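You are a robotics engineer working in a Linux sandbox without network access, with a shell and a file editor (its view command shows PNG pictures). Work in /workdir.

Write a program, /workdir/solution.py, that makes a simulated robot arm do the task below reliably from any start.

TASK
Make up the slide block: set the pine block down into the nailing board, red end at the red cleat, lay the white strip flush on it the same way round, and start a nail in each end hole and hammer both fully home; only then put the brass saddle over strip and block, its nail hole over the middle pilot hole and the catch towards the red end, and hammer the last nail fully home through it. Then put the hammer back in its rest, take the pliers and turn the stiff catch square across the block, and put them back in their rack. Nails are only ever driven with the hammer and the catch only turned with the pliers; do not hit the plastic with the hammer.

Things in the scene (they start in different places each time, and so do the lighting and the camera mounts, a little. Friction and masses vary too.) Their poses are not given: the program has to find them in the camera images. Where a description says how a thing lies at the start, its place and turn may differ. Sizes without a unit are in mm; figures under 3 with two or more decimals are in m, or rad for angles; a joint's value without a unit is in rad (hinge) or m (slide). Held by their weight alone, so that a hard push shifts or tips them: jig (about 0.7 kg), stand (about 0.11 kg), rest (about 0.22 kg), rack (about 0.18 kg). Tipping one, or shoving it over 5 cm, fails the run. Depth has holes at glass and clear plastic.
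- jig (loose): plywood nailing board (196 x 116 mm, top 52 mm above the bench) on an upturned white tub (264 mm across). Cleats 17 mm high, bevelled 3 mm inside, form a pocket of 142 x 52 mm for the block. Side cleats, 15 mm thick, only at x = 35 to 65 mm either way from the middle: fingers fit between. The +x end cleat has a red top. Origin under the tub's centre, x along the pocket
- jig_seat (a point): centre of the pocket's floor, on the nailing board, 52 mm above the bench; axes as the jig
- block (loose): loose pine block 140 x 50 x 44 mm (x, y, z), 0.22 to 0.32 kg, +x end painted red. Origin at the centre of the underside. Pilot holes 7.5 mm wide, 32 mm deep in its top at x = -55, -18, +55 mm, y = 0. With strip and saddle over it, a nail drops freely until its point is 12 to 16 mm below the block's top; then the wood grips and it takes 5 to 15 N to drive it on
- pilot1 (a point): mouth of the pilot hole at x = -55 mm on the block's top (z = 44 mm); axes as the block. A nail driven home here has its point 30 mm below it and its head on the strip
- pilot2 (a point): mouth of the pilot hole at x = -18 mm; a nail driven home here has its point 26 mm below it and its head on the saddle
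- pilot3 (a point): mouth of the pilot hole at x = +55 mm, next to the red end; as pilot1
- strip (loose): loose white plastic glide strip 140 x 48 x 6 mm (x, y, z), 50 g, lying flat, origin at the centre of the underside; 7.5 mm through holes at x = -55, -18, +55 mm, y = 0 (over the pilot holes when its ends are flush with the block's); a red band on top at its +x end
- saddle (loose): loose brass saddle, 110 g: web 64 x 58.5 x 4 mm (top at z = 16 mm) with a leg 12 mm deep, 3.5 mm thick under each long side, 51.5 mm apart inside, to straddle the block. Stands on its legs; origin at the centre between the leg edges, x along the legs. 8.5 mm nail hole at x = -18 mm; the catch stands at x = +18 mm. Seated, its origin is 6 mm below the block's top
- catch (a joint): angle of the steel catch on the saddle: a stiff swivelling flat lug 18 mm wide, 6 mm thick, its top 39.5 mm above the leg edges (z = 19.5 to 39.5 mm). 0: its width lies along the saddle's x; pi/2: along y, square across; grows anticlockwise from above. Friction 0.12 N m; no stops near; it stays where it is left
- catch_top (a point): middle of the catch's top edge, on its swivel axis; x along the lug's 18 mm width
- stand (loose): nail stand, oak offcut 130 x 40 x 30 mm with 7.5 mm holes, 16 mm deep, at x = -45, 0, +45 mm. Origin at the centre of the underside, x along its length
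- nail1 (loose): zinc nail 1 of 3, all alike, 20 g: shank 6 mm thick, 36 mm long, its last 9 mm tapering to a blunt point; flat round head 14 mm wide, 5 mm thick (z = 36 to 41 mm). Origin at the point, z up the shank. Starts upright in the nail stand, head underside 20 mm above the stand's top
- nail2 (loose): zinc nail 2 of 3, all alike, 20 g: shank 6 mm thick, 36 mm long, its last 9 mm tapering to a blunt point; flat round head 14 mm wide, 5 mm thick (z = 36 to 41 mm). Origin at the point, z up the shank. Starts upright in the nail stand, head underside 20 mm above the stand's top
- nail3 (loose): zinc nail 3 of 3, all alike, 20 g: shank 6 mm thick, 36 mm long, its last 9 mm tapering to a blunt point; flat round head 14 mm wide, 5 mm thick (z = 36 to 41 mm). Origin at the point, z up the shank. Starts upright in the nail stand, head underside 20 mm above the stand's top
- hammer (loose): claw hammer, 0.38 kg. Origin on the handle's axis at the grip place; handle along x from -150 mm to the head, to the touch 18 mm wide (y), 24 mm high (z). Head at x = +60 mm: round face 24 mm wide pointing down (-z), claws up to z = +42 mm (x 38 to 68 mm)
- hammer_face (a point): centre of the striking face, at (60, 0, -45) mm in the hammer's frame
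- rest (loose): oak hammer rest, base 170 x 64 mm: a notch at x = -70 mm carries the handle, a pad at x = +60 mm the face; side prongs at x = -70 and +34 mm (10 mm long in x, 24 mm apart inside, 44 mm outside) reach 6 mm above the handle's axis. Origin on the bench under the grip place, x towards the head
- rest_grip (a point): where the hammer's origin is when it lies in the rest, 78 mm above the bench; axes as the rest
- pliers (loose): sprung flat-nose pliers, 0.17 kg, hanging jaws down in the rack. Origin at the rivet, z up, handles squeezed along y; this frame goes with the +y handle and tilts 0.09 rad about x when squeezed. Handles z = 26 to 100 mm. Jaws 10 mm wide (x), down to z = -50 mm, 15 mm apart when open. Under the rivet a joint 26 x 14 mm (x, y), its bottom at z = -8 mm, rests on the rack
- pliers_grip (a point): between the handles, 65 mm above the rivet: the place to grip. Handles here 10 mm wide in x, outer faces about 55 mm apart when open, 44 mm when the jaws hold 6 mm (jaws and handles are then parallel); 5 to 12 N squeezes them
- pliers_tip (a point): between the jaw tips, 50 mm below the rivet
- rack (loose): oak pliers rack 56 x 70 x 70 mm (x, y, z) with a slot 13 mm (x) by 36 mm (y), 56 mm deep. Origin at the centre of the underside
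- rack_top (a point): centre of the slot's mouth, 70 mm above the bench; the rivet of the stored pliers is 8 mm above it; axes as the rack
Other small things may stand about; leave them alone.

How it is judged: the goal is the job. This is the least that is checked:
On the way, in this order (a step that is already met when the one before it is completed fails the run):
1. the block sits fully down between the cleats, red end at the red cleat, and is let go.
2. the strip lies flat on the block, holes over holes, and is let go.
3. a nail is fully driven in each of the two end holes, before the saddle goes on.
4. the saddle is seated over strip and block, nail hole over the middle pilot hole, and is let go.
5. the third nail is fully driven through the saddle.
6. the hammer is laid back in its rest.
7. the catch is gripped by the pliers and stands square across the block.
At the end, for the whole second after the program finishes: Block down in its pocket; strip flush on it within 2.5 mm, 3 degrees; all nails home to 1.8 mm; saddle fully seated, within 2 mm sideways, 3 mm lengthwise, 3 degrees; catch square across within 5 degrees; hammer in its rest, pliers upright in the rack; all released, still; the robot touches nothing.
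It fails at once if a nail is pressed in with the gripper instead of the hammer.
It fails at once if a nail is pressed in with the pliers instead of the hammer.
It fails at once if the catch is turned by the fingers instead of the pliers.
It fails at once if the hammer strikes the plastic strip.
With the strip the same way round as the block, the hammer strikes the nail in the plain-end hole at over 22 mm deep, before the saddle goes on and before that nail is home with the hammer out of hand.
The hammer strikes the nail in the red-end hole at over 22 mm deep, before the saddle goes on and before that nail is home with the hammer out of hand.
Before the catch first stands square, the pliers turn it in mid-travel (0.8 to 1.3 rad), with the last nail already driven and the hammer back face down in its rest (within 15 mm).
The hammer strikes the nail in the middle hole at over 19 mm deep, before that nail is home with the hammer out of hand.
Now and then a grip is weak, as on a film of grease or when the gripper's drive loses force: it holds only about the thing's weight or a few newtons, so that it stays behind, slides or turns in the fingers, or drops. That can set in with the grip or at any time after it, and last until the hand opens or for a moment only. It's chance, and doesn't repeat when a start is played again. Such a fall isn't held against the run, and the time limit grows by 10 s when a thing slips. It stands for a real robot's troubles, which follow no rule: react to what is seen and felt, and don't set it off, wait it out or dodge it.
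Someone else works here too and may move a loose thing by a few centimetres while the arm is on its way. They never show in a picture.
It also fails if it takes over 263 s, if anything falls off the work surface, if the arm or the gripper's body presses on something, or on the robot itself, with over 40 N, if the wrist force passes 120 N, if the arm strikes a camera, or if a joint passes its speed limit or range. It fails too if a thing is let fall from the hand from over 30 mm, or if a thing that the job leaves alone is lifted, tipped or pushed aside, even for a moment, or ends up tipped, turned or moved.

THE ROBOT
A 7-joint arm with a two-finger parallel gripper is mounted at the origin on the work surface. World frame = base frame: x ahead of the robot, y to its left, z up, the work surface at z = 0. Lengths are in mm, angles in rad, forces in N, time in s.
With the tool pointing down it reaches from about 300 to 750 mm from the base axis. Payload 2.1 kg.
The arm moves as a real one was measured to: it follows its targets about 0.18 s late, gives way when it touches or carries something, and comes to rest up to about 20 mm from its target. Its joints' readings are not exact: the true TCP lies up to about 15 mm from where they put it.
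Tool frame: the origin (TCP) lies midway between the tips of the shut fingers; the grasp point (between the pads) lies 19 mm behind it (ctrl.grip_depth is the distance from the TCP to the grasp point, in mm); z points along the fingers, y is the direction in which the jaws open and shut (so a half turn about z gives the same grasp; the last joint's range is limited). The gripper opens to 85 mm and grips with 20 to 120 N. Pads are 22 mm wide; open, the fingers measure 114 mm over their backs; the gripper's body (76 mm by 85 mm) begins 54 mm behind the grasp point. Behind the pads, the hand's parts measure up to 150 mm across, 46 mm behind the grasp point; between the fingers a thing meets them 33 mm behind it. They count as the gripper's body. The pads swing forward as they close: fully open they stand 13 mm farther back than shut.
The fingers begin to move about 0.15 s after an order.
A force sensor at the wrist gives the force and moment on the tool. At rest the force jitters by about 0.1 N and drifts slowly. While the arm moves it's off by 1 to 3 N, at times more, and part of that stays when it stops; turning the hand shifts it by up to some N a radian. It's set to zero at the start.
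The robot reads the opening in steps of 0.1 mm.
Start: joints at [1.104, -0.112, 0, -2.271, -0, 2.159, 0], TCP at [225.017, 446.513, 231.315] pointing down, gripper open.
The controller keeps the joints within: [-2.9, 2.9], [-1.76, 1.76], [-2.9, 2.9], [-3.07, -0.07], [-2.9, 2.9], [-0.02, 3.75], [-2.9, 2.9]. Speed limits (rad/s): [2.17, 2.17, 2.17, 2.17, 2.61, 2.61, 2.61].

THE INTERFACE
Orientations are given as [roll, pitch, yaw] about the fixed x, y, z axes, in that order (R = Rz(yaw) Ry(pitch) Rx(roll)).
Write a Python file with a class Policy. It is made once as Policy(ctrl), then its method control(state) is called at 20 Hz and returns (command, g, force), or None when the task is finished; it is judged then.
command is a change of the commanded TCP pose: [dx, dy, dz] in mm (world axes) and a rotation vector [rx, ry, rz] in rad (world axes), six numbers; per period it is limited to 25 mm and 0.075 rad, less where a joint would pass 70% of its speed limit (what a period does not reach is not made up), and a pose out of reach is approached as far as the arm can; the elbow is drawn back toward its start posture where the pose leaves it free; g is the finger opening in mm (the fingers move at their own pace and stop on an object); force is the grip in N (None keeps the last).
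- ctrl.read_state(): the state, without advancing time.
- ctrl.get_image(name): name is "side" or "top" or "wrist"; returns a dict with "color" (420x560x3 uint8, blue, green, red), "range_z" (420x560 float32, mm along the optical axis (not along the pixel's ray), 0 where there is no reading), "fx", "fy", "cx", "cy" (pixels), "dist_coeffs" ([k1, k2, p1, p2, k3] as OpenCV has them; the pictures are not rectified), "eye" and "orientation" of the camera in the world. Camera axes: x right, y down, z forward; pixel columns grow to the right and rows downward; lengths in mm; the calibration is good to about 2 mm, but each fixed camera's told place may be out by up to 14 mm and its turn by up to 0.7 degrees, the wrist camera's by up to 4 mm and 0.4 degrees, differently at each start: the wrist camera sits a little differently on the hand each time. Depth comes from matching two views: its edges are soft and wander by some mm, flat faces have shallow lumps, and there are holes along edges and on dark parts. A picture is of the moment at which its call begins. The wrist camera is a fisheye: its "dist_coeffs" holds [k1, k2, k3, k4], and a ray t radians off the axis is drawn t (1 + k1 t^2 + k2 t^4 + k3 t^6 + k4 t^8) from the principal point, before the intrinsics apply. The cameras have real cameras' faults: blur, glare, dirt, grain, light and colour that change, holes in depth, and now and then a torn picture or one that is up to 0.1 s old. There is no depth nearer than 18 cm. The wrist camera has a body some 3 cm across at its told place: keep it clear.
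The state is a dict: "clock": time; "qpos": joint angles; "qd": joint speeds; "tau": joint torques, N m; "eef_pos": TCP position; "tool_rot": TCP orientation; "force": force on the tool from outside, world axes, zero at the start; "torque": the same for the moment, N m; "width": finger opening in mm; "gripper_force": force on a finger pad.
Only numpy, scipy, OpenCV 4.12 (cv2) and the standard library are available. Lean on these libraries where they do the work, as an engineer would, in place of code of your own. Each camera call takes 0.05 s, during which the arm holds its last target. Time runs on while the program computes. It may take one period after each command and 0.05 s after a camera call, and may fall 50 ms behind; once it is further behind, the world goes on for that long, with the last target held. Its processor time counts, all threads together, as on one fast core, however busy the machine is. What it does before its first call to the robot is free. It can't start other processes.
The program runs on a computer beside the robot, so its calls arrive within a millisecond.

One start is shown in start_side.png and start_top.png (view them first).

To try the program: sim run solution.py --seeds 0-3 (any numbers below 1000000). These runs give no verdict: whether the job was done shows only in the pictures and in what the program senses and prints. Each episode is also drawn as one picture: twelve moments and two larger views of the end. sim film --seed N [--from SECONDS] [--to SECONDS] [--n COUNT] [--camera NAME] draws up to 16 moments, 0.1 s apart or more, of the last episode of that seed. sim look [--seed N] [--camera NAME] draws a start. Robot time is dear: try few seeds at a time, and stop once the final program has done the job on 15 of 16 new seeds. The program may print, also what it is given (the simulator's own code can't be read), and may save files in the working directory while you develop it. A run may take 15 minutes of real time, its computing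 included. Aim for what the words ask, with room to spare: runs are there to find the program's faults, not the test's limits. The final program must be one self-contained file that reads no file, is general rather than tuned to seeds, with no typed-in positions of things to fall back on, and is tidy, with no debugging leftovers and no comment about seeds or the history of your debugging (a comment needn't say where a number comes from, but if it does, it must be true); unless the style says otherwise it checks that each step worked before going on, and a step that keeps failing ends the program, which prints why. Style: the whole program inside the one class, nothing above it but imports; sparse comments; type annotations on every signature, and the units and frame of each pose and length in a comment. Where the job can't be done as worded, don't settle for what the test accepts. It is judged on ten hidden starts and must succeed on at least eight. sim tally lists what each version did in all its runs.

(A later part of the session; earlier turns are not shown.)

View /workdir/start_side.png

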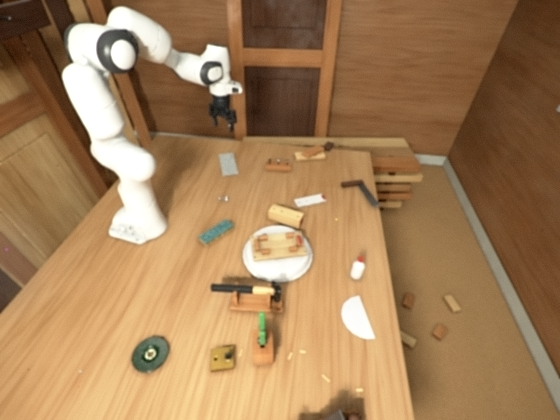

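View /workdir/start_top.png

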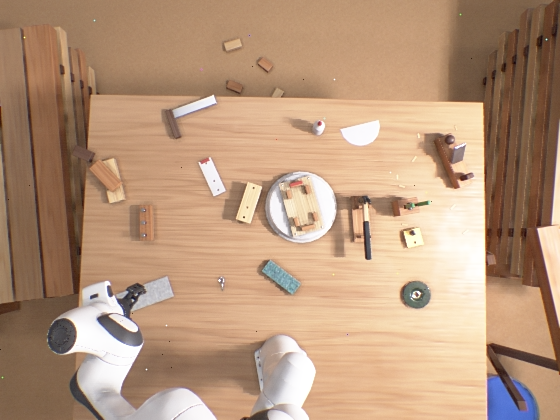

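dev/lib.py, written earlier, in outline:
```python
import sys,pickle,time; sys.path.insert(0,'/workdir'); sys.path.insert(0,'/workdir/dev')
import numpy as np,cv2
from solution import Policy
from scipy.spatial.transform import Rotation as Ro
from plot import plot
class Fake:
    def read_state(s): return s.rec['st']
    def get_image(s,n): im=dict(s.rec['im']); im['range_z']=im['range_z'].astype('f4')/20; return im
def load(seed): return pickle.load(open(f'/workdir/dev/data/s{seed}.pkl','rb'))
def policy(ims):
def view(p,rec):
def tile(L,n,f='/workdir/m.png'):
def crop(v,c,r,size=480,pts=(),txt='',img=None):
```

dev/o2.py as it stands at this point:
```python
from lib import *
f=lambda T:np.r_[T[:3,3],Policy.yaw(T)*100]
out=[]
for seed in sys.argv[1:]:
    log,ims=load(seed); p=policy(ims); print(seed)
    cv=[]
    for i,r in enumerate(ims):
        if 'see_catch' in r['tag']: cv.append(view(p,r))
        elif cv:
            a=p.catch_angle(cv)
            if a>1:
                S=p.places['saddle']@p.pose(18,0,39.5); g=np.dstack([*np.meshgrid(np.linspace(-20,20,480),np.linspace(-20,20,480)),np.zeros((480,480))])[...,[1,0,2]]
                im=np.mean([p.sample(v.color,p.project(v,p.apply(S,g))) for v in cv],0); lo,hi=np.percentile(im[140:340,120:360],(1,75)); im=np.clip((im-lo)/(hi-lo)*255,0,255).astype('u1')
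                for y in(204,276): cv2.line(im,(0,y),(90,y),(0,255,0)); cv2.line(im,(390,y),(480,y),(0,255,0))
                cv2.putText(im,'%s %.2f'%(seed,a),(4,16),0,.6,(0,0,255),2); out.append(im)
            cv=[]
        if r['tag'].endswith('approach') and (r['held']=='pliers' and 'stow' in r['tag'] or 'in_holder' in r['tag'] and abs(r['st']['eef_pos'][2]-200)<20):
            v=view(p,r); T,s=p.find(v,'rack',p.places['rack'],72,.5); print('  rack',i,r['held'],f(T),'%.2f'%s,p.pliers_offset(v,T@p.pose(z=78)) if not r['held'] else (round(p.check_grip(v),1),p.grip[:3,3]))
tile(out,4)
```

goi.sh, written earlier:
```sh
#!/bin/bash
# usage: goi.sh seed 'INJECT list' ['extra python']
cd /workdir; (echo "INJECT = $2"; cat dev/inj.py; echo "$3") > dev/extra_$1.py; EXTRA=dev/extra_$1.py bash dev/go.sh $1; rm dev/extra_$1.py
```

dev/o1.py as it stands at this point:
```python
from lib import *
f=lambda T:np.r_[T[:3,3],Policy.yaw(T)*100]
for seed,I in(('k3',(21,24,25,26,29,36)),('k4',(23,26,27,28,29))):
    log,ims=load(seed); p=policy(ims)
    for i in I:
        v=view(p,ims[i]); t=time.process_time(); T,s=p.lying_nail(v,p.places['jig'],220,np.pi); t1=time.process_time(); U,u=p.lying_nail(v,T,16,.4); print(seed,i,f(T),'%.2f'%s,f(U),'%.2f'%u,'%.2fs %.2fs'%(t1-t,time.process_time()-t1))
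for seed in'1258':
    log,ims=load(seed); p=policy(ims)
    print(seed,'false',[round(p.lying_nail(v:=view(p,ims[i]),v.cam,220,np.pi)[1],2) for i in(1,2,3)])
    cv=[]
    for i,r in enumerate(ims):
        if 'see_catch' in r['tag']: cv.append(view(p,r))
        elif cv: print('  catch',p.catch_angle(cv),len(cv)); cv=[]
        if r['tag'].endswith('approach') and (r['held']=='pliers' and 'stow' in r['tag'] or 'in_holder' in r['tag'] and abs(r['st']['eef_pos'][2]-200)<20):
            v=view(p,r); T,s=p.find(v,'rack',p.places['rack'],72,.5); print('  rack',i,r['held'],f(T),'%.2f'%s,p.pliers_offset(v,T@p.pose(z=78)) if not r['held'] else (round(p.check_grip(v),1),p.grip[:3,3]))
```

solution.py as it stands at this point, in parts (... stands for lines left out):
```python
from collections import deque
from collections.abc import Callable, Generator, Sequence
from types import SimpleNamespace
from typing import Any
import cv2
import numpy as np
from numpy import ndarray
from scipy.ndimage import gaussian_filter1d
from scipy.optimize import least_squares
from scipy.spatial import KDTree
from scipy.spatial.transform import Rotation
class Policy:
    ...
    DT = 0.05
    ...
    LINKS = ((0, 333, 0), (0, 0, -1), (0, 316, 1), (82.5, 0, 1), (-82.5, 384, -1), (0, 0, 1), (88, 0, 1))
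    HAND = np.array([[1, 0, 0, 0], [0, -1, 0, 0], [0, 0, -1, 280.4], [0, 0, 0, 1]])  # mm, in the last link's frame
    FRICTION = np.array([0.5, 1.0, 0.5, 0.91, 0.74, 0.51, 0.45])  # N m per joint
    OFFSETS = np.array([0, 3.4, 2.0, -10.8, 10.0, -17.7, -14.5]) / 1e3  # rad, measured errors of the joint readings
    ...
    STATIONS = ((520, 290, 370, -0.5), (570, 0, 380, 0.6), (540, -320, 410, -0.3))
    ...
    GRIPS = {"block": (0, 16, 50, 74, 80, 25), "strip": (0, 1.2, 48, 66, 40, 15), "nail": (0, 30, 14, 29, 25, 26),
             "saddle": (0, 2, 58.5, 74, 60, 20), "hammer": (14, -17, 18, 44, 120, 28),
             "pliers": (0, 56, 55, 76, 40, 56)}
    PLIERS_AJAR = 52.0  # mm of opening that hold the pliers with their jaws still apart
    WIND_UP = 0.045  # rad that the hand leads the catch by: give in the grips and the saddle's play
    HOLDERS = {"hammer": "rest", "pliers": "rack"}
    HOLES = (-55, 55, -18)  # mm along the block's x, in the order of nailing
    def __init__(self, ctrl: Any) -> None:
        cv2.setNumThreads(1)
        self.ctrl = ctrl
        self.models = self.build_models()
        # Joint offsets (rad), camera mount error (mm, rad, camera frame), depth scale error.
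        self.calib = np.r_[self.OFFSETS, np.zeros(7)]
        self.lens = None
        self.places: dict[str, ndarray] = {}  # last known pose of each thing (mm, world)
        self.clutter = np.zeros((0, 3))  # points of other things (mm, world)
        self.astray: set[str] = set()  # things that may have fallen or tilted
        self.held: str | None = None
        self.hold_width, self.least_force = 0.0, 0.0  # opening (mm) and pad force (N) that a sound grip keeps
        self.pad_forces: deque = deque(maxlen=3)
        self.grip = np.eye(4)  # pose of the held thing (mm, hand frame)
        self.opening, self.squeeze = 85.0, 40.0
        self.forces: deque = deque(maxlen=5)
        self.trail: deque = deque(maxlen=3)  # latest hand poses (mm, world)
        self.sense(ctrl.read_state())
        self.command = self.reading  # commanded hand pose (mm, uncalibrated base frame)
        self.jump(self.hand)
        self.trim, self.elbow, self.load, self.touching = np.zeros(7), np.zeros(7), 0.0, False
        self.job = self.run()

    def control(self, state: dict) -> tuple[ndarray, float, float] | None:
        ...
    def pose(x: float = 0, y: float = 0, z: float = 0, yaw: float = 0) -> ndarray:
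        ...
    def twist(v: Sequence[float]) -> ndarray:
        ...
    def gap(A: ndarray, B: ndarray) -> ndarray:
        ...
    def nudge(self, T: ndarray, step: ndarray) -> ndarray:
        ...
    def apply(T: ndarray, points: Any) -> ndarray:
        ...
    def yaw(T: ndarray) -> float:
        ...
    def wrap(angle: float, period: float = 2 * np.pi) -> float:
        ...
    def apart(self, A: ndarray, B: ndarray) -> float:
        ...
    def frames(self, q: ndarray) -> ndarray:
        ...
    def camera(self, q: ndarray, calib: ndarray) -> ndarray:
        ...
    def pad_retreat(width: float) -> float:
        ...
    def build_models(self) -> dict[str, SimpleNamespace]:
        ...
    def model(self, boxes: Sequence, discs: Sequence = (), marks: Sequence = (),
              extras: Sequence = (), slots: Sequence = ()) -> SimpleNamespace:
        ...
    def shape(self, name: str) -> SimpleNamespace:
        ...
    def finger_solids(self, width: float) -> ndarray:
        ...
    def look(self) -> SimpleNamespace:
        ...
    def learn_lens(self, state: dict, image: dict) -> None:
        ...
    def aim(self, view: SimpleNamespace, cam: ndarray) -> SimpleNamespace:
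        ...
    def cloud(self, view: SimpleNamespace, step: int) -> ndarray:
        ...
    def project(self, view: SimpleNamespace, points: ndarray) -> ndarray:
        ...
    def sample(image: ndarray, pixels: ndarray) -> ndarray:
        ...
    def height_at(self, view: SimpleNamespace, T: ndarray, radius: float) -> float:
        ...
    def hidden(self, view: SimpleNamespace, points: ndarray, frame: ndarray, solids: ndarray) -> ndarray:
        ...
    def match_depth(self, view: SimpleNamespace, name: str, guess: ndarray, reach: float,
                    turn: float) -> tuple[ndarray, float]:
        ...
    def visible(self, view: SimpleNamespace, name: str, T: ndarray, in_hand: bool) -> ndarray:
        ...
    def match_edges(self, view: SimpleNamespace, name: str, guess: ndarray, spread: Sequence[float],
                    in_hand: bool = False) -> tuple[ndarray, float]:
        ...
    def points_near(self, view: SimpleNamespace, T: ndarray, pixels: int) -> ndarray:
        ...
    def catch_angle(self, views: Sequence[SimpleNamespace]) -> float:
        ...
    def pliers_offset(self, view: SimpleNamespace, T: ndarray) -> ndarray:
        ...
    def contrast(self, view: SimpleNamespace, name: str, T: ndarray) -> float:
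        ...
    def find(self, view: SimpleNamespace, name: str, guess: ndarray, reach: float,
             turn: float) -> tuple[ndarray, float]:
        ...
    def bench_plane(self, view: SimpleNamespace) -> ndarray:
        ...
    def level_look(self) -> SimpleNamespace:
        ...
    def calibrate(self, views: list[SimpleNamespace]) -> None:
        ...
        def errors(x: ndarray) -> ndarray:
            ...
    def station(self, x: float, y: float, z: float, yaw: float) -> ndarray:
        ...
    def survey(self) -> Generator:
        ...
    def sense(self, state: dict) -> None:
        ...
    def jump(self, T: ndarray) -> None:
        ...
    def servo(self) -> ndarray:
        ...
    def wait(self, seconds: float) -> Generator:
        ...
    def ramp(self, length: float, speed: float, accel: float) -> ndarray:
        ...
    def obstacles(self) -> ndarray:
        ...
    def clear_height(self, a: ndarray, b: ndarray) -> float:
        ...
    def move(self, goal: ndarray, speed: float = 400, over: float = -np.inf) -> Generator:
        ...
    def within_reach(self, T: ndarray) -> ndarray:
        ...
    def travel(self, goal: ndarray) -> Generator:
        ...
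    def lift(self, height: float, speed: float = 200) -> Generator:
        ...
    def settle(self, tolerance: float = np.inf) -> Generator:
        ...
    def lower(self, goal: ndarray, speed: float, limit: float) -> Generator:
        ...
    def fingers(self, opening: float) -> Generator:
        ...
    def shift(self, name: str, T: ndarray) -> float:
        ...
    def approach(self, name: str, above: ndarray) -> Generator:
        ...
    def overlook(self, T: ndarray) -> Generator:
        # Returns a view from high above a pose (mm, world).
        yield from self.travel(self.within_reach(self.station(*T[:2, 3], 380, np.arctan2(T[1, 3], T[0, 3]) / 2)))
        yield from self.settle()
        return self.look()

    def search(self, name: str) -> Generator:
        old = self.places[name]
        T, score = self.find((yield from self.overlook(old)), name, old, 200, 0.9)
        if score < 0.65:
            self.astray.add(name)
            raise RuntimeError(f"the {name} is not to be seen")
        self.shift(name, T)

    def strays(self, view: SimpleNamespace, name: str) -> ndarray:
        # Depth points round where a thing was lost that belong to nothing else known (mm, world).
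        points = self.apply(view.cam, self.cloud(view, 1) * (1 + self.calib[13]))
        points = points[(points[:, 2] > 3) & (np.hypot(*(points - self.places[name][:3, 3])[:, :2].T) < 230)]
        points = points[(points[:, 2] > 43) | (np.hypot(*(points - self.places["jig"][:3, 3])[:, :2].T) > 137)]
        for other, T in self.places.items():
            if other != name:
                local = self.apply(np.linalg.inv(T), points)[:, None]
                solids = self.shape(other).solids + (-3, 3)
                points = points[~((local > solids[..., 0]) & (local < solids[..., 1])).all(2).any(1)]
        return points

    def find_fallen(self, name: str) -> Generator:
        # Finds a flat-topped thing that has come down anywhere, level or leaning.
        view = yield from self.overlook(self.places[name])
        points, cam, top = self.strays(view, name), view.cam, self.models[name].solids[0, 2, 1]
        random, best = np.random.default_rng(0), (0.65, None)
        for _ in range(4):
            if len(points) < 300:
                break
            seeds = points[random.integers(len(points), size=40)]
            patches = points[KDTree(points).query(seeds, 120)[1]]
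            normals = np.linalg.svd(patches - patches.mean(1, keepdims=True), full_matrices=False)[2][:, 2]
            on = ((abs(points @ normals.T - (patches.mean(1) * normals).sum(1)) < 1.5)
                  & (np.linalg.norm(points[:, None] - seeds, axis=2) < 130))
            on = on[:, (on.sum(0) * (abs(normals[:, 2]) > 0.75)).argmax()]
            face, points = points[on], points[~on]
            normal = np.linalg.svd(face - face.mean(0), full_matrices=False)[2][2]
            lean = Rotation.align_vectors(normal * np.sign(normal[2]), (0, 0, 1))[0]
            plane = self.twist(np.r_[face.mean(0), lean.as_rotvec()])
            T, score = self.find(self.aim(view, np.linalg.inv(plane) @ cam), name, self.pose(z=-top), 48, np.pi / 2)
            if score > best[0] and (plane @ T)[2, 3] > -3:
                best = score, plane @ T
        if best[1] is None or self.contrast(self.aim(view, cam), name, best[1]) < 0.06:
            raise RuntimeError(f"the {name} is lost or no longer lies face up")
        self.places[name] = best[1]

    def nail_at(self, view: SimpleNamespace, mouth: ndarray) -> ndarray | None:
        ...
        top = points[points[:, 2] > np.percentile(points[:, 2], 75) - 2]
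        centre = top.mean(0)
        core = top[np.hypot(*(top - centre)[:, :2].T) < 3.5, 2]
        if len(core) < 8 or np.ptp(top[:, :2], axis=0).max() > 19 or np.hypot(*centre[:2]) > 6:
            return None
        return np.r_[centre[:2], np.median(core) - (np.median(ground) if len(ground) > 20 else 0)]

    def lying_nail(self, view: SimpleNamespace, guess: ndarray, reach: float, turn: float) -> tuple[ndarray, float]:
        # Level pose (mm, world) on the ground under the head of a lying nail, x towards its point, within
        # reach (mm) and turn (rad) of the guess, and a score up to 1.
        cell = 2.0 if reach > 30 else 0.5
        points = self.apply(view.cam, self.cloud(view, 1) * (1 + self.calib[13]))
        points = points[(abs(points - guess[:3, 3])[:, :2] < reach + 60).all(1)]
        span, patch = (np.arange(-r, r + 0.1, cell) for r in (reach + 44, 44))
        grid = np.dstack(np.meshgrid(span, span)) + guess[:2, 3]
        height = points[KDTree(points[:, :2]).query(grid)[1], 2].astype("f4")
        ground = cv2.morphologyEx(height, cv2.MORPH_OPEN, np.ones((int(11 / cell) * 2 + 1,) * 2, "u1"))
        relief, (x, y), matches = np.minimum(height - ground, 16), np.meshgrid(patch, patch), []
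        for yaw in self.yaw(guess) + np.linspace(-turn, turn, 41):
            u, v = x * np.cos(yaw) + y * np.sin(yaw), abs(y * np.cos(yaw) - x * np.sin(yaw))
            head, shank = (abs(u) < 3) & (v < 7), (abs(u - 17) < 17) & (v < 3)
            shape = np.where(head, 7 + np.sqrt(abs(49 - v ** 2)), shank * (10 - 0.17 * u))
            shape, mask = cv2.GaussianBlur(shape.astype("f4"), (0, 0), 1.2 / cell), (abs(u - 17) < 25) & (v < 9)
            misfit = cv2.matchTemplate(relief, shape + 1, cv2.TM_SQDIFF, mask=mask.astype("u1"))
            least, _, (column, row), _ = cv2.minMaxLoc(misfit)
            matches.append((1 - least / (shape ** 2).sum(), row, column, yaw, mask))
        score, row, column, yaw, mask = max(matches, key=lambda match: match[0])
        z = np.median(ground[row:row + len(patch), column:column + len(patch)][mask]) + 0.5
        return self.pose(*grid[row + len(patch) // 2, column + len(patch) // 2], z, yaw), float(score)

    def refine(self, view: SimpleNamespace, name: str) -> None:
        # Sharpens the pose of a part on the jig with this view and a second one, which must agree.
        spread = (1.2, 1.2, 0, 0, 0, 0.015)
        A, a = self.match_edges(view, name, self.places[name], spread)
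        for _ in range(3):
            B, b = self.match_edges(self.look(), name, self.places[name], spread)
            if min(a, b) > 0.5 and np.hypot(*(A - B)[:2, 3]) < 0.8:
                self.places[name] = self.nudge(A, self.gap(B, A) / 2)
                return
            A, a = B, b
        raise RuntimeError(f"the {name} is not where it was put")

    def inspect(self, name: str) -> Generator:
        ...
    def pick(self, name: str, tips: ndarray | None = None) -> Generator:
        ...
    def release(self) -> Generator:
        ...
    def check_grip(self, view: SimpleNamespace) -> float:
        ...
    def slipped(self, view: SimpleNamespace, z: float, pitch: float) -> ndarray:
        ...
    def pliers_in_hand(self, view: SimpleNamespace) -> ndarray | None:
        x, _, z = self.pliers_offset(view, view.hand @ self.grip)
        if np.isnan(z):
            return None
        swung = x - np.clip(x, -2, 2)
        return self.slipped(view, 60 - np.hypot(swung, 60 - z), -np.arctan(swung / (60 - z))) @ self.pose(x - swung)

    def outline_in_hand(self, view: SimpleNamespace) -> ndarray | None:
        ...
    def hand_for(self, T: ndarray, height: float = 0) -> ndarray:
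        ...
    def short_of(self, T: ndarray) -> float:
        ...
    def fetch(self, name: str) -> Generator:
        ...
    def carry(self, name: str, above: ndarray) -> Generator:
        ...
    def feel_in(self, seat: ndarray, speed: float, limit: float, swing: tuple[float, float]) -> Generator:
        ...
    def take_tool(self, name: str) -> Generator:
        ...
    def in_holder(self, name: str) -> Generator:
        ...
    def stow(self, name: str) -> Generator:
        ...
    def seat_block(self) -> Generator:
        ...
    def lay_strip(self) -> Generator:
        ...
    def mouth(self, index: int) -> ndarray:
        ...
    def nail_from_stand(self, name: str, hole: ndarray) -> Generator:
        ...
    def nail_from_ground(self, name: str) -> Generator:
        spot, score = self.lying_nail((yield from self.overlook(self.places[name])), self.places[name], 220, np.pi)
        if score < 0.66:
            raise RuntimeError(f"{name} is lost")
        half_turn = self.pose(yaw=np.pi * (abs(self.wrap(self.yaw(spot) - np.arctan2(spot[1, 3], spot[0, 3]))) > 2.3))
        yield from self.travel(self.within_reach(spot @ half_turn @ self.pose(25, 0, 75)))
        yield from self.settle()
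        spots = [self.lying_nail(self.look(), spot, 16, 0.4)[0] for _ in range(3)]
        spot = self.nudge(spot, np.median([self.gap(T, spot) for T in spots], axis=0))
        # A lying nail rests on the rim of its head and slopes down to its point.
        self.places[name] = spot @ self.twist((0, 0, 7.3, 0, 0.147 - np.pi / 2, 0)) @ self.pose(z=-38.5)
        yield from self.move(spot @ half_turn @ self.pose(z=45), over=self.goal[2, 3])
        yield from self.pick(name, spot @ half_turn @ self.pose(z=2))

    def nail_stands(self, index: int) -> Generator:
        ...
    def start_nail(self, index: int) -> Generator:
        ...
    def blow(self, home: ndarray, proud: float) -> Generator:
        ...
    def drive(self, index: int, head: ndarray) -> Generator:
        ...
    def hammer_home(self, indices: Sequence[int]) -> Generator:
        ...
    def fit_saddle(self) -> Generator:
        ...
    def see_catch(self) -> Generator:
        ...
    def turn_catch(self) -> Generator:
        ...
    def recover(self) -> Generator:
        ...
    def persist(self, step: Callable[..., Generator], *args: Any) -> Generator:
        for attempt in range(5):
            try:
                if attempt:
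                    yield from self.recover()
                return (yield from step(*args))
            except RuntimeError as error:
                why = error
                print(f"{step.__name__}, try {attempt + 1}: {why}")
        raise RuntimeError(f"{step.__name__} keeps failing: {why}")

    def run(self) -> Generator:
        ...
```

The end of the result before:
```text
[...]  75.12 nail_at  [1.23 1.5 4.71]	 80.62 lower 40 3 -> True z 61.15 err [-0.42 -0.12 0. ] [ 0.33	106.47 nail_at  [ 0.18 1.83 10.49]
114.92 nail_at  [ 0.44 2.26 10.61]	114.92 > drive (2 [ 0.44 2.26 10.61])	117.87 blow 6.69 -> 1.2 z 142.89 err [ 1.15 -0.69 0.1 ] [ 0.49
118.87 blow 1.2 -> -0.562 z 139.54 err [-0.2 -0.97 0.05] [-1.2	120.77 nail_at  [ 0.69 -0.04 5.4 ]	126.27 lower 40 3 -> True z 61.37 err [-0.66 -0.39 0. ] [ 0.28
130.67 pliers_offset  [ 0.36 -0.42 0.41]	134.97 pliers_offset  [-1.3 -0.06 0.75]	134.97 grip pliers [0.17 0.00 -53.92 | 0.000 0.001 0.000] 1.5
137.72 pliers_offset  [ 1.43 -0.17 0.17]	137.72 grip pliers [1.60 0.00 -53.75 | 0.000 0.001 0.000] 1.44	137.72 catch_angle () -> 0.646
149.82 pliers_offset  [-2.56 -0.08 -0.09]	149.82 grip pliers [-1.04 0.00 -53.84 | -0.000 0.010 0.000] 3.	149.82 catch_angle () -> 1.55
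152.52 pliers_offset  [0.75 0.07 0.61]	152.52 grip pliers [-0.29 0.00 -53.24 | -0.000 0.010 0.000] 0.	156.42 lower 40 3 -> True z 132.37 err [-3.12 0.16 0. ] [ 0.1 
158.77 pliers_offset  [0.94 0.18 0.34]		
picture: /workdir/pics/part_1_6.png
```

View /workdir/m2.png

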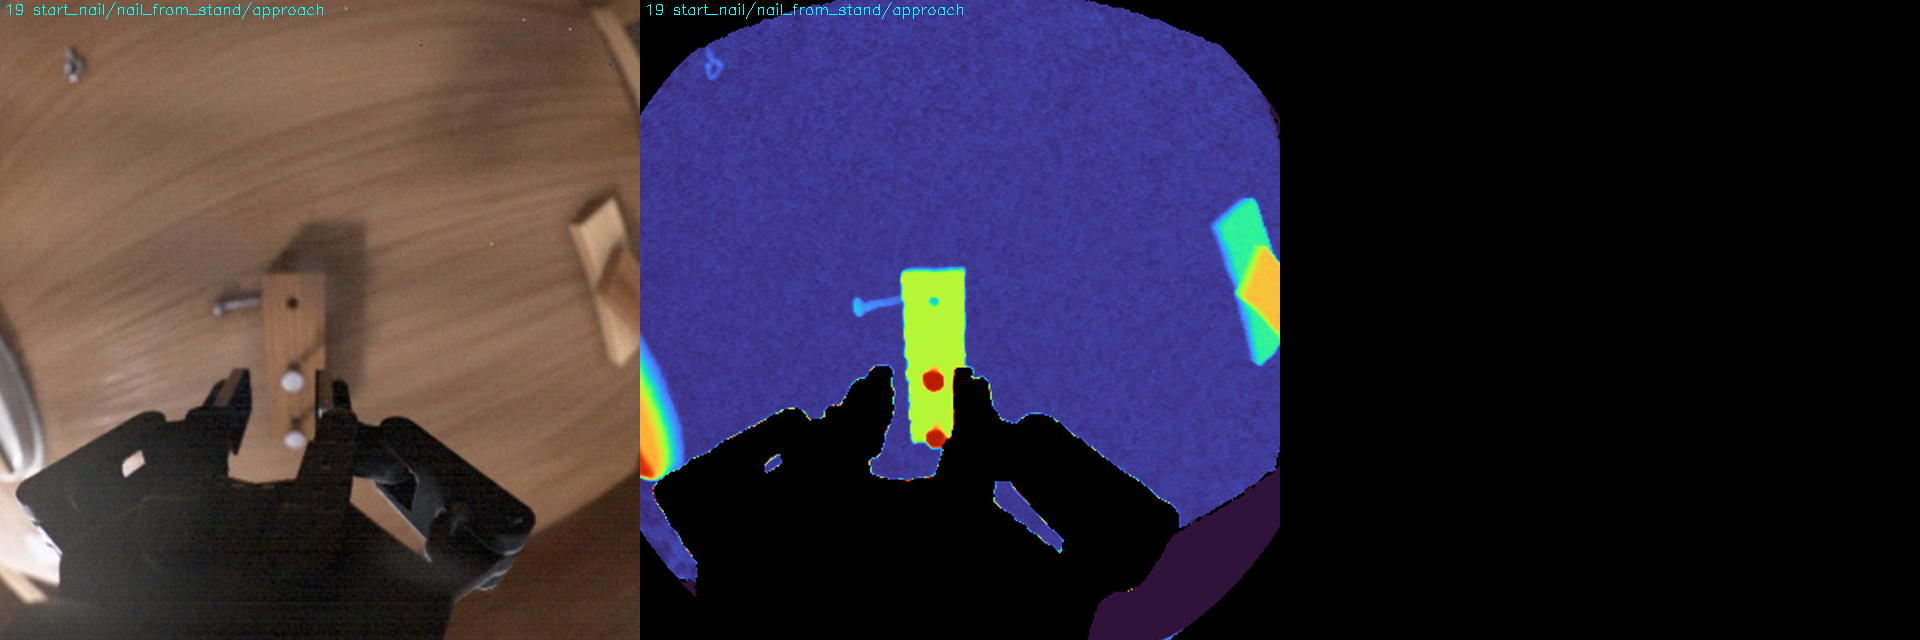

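```bash
cd /workdir && cat > dev/o4.py <<'E'
from lib import *
mt=cv2.matchTemplate; cap=[]
def m(a,b,*c,**k): cap.append(a); return mt(a,b,*c,**k)
cv2.matchTemplate=m
log,ims=load(sys.argv[1]); p=policy(ims); out=[]
f=lambda T:np.r_[T[:3,3],Policy.yaw(T)*100]
for i in map(int,sys.argv[4:]):
    v=view(p,ims[i]); G=p.pose(float(sys.argv[2]),float(sys.argv[3]))
    for reach in(40,16):
        T,s=p.lying_nail(v,G,reach,np.pi); print(i,f(T),s)
        out.append(cv2.applyColorMap(cv2.resize((cap[-1]*15).astype('u1'),(480,480),interpolation=cv2.INTER_NEAREST),cv2.COLORMAP_TURBO))
tile(out,4)
E
python3 dev/o4.py 6 530 295 19 21 24 27
```

View /workdir/m.png

```text
19 [ 532.    291.      0.22 -298.45] 0.5810155868530273
19 [ 531.5   290.5     0.2  -298.45] 0.6033653020858765
21 [526.   293.     0.25 -62.83] 0.5507768392562866
21 [ 529.5   291.5    -0.08 -298.45] 0.5956842303276062
24 [ 530.    293.      0.09 -298.45] 0.56264328956604
24 [ 530.    292.      0.09 -298.45] 0.5772584676742554
27 [ 530.    293.     -0.   -298.45] 0.5667905807495117
27 [ 530.5   292.     -0.07 -298.45] 0.6049028038978577
```

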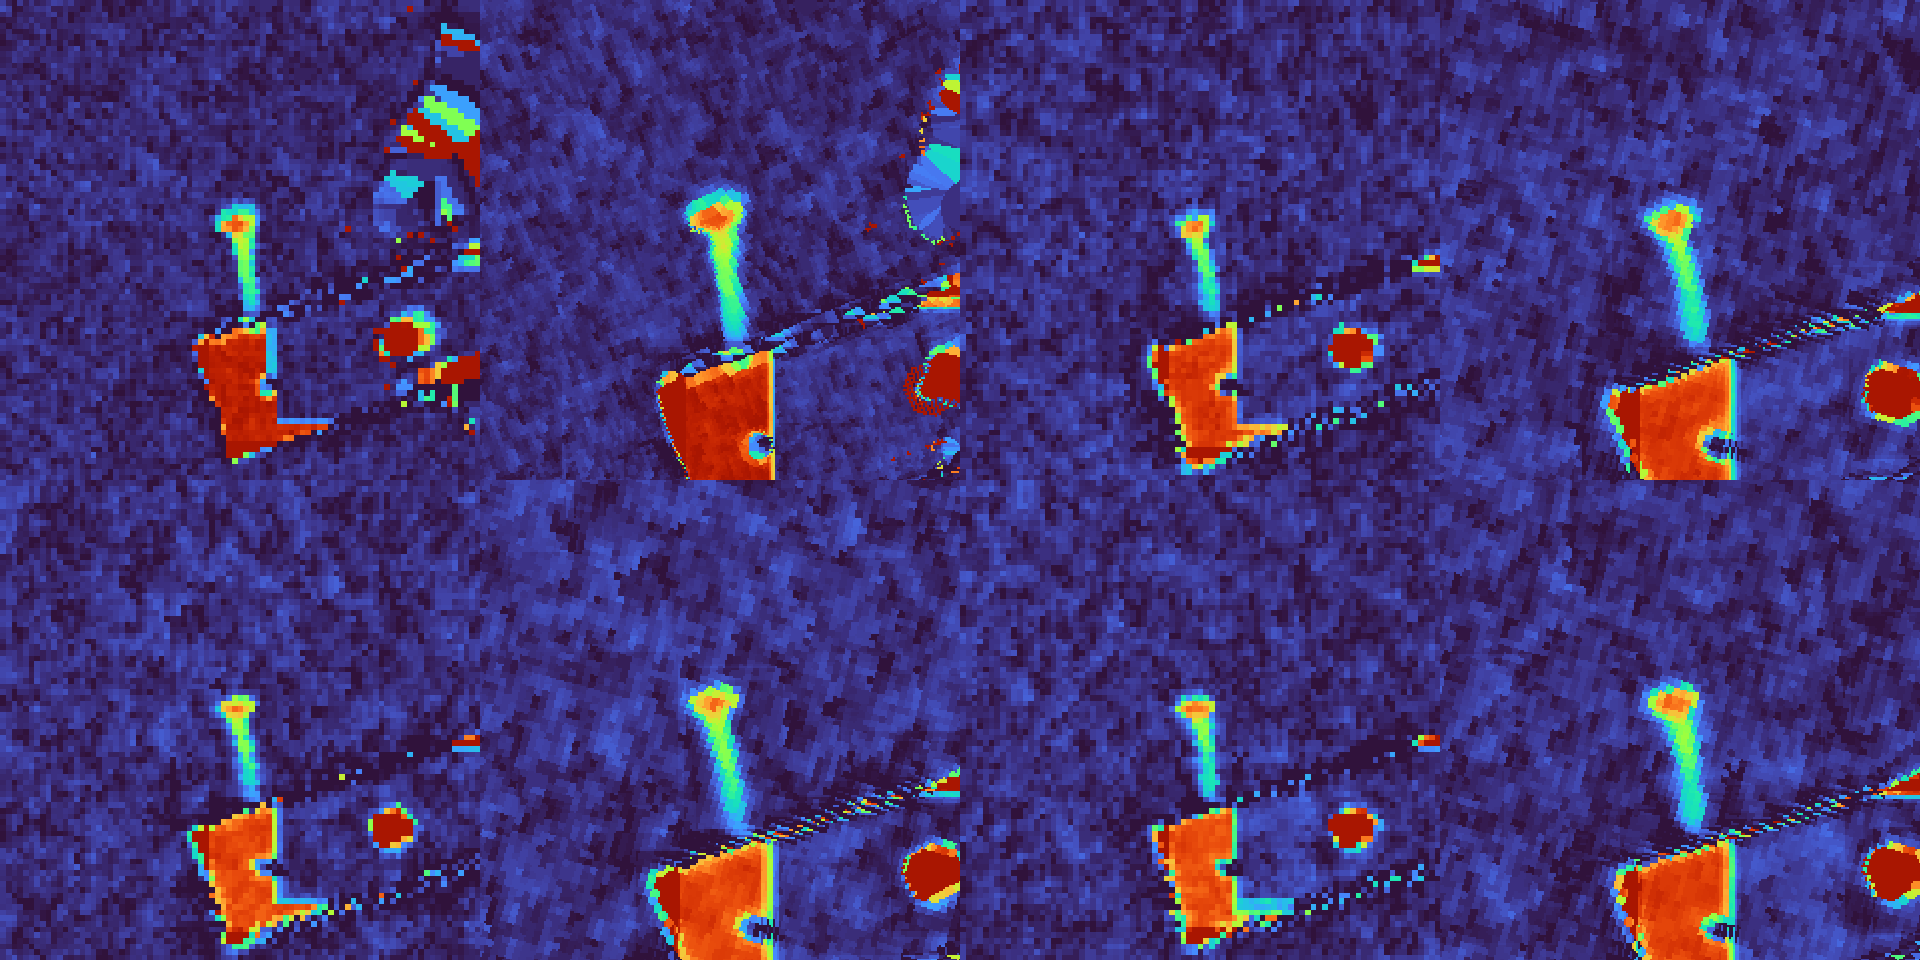

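```bash
cd /workdir && python3 - <<'E'
s=open('solution.py').read()
def rep(a,b):
    global s
    assert s.count(a)==1,(s.count(a),a); s=s.replace(a,b)
def between(a,b,new):
    global s
    i=s.index(a); j=s.index(b,i); s=s[:i]+new+s[j:]
between('''    def strays(''','''    def find_fallen(''','''    def strays(self, view: SimpleNamespace, name: str, reach: float) -> tuple[ndarray, ndarray]:
        # Depth points (mm, world) within reach (mm) of where a thing was, and which belong to nothing else known.
        points = self.apply(view.cam, self.cloud(view, 1) * (1 + self.calib[13]))
        points = points[(abs(points - self.places[name][:3, 3])[:, :2] < reach).all(1)]
        on_tub = np.hypot(*(points - self.places["jig"][:3, 3])[:, :2].T) < 137
        stray = points[:, 2] > np.where(on_tub, 42.5, 2.5)
        for other, T in self.places.items():
            if other != name:
                local = self.apply(np.linalg.inv(T), points[stray])[:, None]
                solids = self.shape(other).solids + ((-3, 3), (-3, 3), (-60, 2.5))
                stray[stray] = ~((local > solids[..., 0]) & (local < solids[..., 1])).all(2).any(1)
        return points, stray

''')
rep('''        points, cam, top = self.strays(view, name), view.cam, self.models[name].solids[0, 2, 1]
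''','''        points, stray = self.strays(view, name, 220)
        points, cam, top = points[stray], view.cam, self.models[name].solids[0, 2, 1]
''')
between('''    def lying_nail(''','''    def refine(''','''    def lying_nail(self, view: SimpleNamespace, name: str, reach: float, turn: float) -> tuple[ndarray, float]:
        # Level pose (mm, world) on the ground under the head of a lying nail, x towards its point, within
        # reach (mm) and turn (rad) of where it was, and a score up to 1.
        cell, guess = 2.0 if reach > 30 else 0.5, self.places[name]
        points, stray = self.strays(view, name, reach + 50)
        span, patch = (np.arange(-r, r + 0.1, cell) for r in (reach + 36, 36))
        grid = np.dstack(np.meshgrid(span, span)) + guess[:2, 3]
        nearest = KDTree(points[:, :2]).query(grid)[1]
        height = points[nearest, 2].astype("f4")
        ground = cv2.morphologyEx(height, cv2.MORPH_OPEN, np.ones((int(11 / cell) * 2 + 1,) * 2, "u1"))
        relief, (x, y), matches = np.clip(height - ground - 1, 0, 15) * stray[nearest], np.meshgrid(patch, patch), []
        for yaw in self.yaw(guess) + np.linspace(-turn, turn, 41):
            u, v = x * np.cos(yaw) + y * np.sin(yaw), abs(y * np.cos(yaw) - x * np.sin(yaw))
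            head, shank = (abs(u) < 3.5) & (v < 7), (abs(u - 17) < 17) & (v < 3.5)
            shape = np.where(head, 6 + np.sqrt(abs(49 - v ** 2)), shank * (9.5 - 0.17 * u))
            shape = cv2.GaussianBlur(shape.astype("f4"), (0, 0), 1.2 / cell)
            weight = ((abs(u - 12) < 21) & (v < 10)) * (1 + np.clip(u, 0, 30) / 20).astype("f4")
            least, _, (column, row), _ = cv2.minMaxLoc(cv2.matchTemplate(relief, shape, cv2.TM_SQDIFF, mask=weight))
            matches.append((1 - least / ((shape * weight) ** 2).sum(), row, column, yaw, weight > 0))
        score, row, column, yaw, under = max(matches, key=lambda match: match[0])
        z = np.median(ground[row:row + len(patch), column:column + len(patch)][under]) + 0.5
        return self.pose(*grid[row + len(patch) // 2, column + len(patch) // 2], z, yaw), float(score)

''')
rep("self.lying_nail((yield from self.overlook(self.places[name])), self.places[name], 220, np.pi)","self.lying_nail((yield from self.overlook(self.places[name])), name, 220, np.pi)")
rep('''        half_turn = self.pose(yaw''','''        self.places[name] = spot
        half_turn = self.pose(yaw''')
rep("self.lying_nail(self.look(), spot, 16, 0.4)","self.lying_nail(self.look(), name, 16, 0.4)")
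rep('''        swung = x - np.clip(x, -2, 2)
        return self.slipped(view, 60 - np.hypot(swung, 60 - z), -np.arctan(swung / (60 - z))) @ self.pose(x - swung)''',
'''        if abs(x) < 3.5:
            return self.slipped(view, z, 0) @ self.pose(0.4 * x)
        return self.slipped(view, 60 - np.hypot(x, 60 - z), -np.arctan(x / (60 - z)))''')
open('solution.py','w').write(s)
E
cat > dev/o1.py <<'E'
from lib import *
f=lambda T:np.r_[T[:3,3],Policy.yaw(T)*100]
for seed,I in(('k3',(21,26,29,36)),('k4',(23,28,29)),('6',(19,20,21,24,27))):
    log,ims=load(seed); p=policy(ims)
    for i in I:
        v=view(p,ims[i]); t=time.process_time(); 
        if seed!='6': p.places['nail2']=p.places['nail1']=p.places['jig']
        T,s=p.lying_nail(v,'nail1',220,np.pi); t1=time.process_time(); p.places['nail1']=T; U,u=p.lying_nail(v,'nail1',16,.4); print(seed,i,f(T),'%.2f'%s,f(U),'%.2f'%u,'%.2fs %.2fs'%(t1-t,time.process_time()-t1))
for seed in'125879':
    log,ims=load(seed); p=policy(ims); o=[]
    for i in(1,2,3):
        v=view(p,ims[i]); p.calib=ims[6]['calib']; v=p.aim(v,p.camera(v.q,p.calib)); p.places=dict(ims[6]['places']); p.places['nail1']=v.cam; o.append(round(p.lying_nail(v,'nail1',220,np.pi)[1],2))
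    print(seed,'false',o)
E
python3 dev/o1.py; python3 dev/o2.py 7 9 > /dev/null
```

View /workdir/m.png

```text
k3 21 [731.15 -91.98   2.22 145.6 ] 0.68 [730.65 -89.98   6.17 145.6 ] 0.74 0.76s 0.46s
k3 26 [ 594.58 -101.54  102.32   52.22] 0.85 [ 593.08 -102.04  102.14   50.22] 0.89 0.72s 0.47s
k3 29 [ 592.58 -101.54  102.58   52.22] 0.87 [ 593.08 -101.54  102.34   50.22] 0.91 0.78s 0.49s
k3 36 [ 533.04 -105.5   102.07  255.91] 0.79 [ 532.54 -106.5   102.03  247.91] 0.81 0.72s 0.48s
k4 23 [535.94  84.61 102.   210.12] 0.72 [535.44  85.61 101.71 212.12] 0.73 0.77s 0.47s
k4 28 [532.24  87.34 102.19 210.04] 0.80 [533.24  87.84 102.19 214.04] 0.85 0.75s 0.48s
k4 29 [532.24  87.34 102.13 210.04] 0.76 [533.24  87.84 101.94 216.04] 0.81 0.79s 0.48s
6 19 [530.24 288.29   0.47 141.56] 0.81 [528.74 287.79   0.32 139.56] 0.89 0.73s 0.46s
6 20 [528.24 288.29   0.4  141.56] 0.80 [528.74 287.79   0.31 139.56] 0.87 0.77s 0.47s
6 21 [526.24 290.29   0.37 125.86] 0.81 [527.74 289.29   0.26 133.86] 0.85 0.73s 0.47s
6 24 [526.24 290.29   0.3  125.86] 0.77 [528.24 289.79   0.3  137.86] 0.82 0.73s 0.46s
6 27 [528.24 288.29   0.26 141.56] 0.81 [528.74 289.79   0.21 139.56] 0.87 0.71s 0.48s
1 false [0.4, 0.39, 0.36]
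2 false [0.46, 0.55, 0.29]
5 false [0.41, 0.45, 0.36]
8 false [0.53, 0.41, 0.38]
7 false [0.42, 0.28, 0.42]
9 false [0.42, 0.5, 0.27]
```

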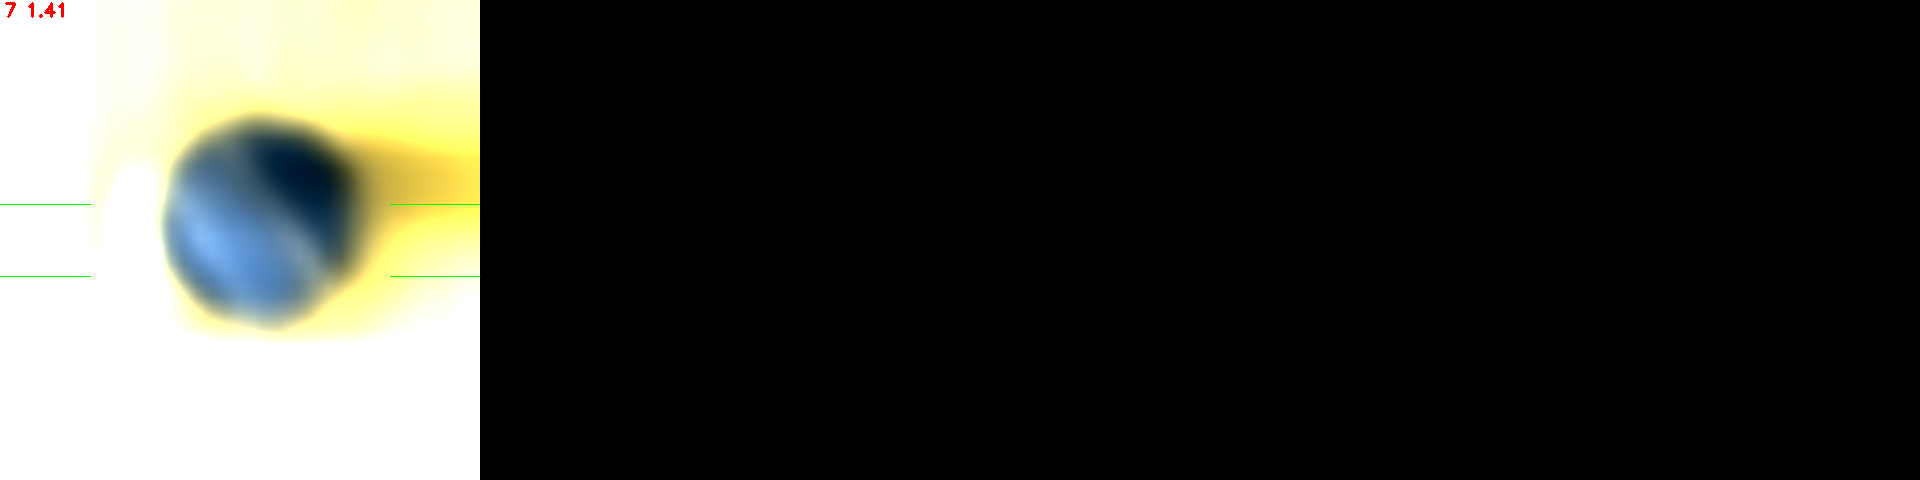

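```bash
cd /workdir && python3 - <<'E'
s=open('solution.py').read()
def rep(a,b):
    global s
    assert s.count(a)==1,(s.count(a),a); s=s.replace(a,b)
rep('''        nearest = KDTree(points[:, :2]).query(grid)[1]
        height = points[nearest, 2].astype("f4")
''','''        distance, nearest = KDTree(points[:, :2]).query(grid)
        height, stray = points[nearest, 2].astype("f4"), stray[nearest] & (distance < 2.5)
''')
rep("* stray[nearest], np.meshgrid","* stray, np.meshgrid")
rep('''        # Returns a view from high above a pose (mm, world).
        yield from self.travel(self.within_reach(self.station(*T[:2, 3], 380, np.arctan2(T[1, 3], T[0, 3]) / 2)))
''','''        # Returns a view from high above a pose (mm, world). The hand hides a different side on each try.
        yaw = np.arctan2(T[1, 3], T[0, 3]) / 2 + (0, 0, 1.3, -1.3, 2)[self.attempt]
        yield from self.travel(self.within_reach(self.station(*T[:2, 3], 380, yaw)))
''')
rep('''        for attempt in range(5):
            try:
                if attempt:''','''        for self.attempt in range(5):
            try:
                if self.attempt:''')
rep("try {attempt + 1}","try {self.attempt + 1}")
rep("        self.job = self.run()","        self.attempt, self.job = 0, self.run()")
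rep('''        if score < 0.66:''','''        if score < 0.64:''')
open('solution.py','w').write(s)
E
cat > dev/o2.py <<'E'
from lib import *
out=[]
for seed in sys.argv[1:]:
    log,ims=load(seed); p=policy(ims)
    R=[r for r in ims if 'see_catch' in r['tag']]
    if not R: continue
    cv=[view(p,r) for r in R if r['st']['clock']>R[-1]['st']['clock']-1.5]; a=p.catch_angle(cv)
    S=p.places['saddle']@p.pose(18,0,39.5); g=np.dstack([*np.meshgrid(np.linspace(-20,20,480),np.linspace(-20,20,480)),np.zeros((480,480))])[...,[1,0,2]]
    im=np.mean([p.sample(v.color,p.project(v,p.apply(S,g))) for v in cv],0); lo,hi=np.percentile(im[140:340,120:360],(1,75)); im=np.clip((im-lo)/(hi-lo)*255,0,255).astype('u1')
    for y in(204,276): cv2.line(im,(0,y),(170,y),(0,255,0)); cv2.line(im,(310,y),(480,y),(0,255,0))
    cv2.putText(im,'%s %.2f saddle-strip %.3f'%(seed,a,p.yaw(S)-p.yaw(p.places['strip'])),(4,16),0,.6,(0,0,255),2); out.append(im)
tile(out,4,'/workdir/m3.png')
E
python3 dev/o2.py 7 9
STOP='
_run=Policy.run
def run(self):
    yield from self.persist(self.survey)
    yield from self.persist(self.hammer_test)
def hammer_test(self):
    self.k=getattr(self,"k",0)+1
    yield from self.take_tool("hammer")
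    if self.k<4:
        view=yield from self.approach("jig", self.pose(50, -40, 176))
        self.check_grip(view); raise RuntimeError("test")
Policy.run=run; Policy.hammer_test=hammer_test'
(bash dev/goi.sh 6 "[('nail1',1,1.3,.3,17),('nail2',1,2.1,.3,17)]" & bash dev/goi.sh 10 "[('hammer',1,1.5,.3,17.7),('hammer',2,1.5,.3,17.9),('hammer',3,1.5,2,17.9)]" "$STOP" & wait)
```

View /workdir/m3.png

```text
seed 10: ran (73.57 s, 0.82 s of it while the program computed)
  peaks (forces smoothed over 0.04 s; joint_speed as a share of its limit): {'wrist_N': 19.8, 'joint_speed': 0.71}
  printed:
    hammer_test, try 1: the grip on the hammer is weak
    hammer_test, try 2: the grip on the hammer is weak
    hammer_test, try 3: the hammer will not go down
    hammer_test, try 4: the hammer will not go down
    hammer_test, try 5: the hammer will not go down
    Stopped: hammer_test keeps failing: the hammer will not go down
seed 10 drawn, picture: /workdir/pics/film_21_10.png
1 run
seed 6: ran (175.63 s, 2.13 s of it while the program computed)
  peaks (forces smoothed over 0.04 s; joint_speed as a share of its limit): {'wrist_N': 32.03, 'joint_speed': 0.6}
  printed:
    start_nail, try 1: the nail1 slipped out of the fingers
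    start_nail, try 1: the nail2 slipped out of the fingers
    fit_saddle, try 1: the fingers met something on the way to the saddle
    fit_saddle, try 2: the saddle will not go down
    start_nail, try 1: the nail3 slipped out of the fingers
    hammer_home, try 1: the hammer is not in the rest
    hammer_home, try 2: the hammer is not in the rest
    hammer_home, try 3: the hammer is not in the rest
    hammer_home, try 4: the hammer is not in the rest
    hammer_home, try 5: the hammer is not in the rest
    Stopped: hammer_home keeps failing: the hammer is not in the rest
seed 6 drawn, picture: /workdir/pics/film_22_6.png
1 run
```

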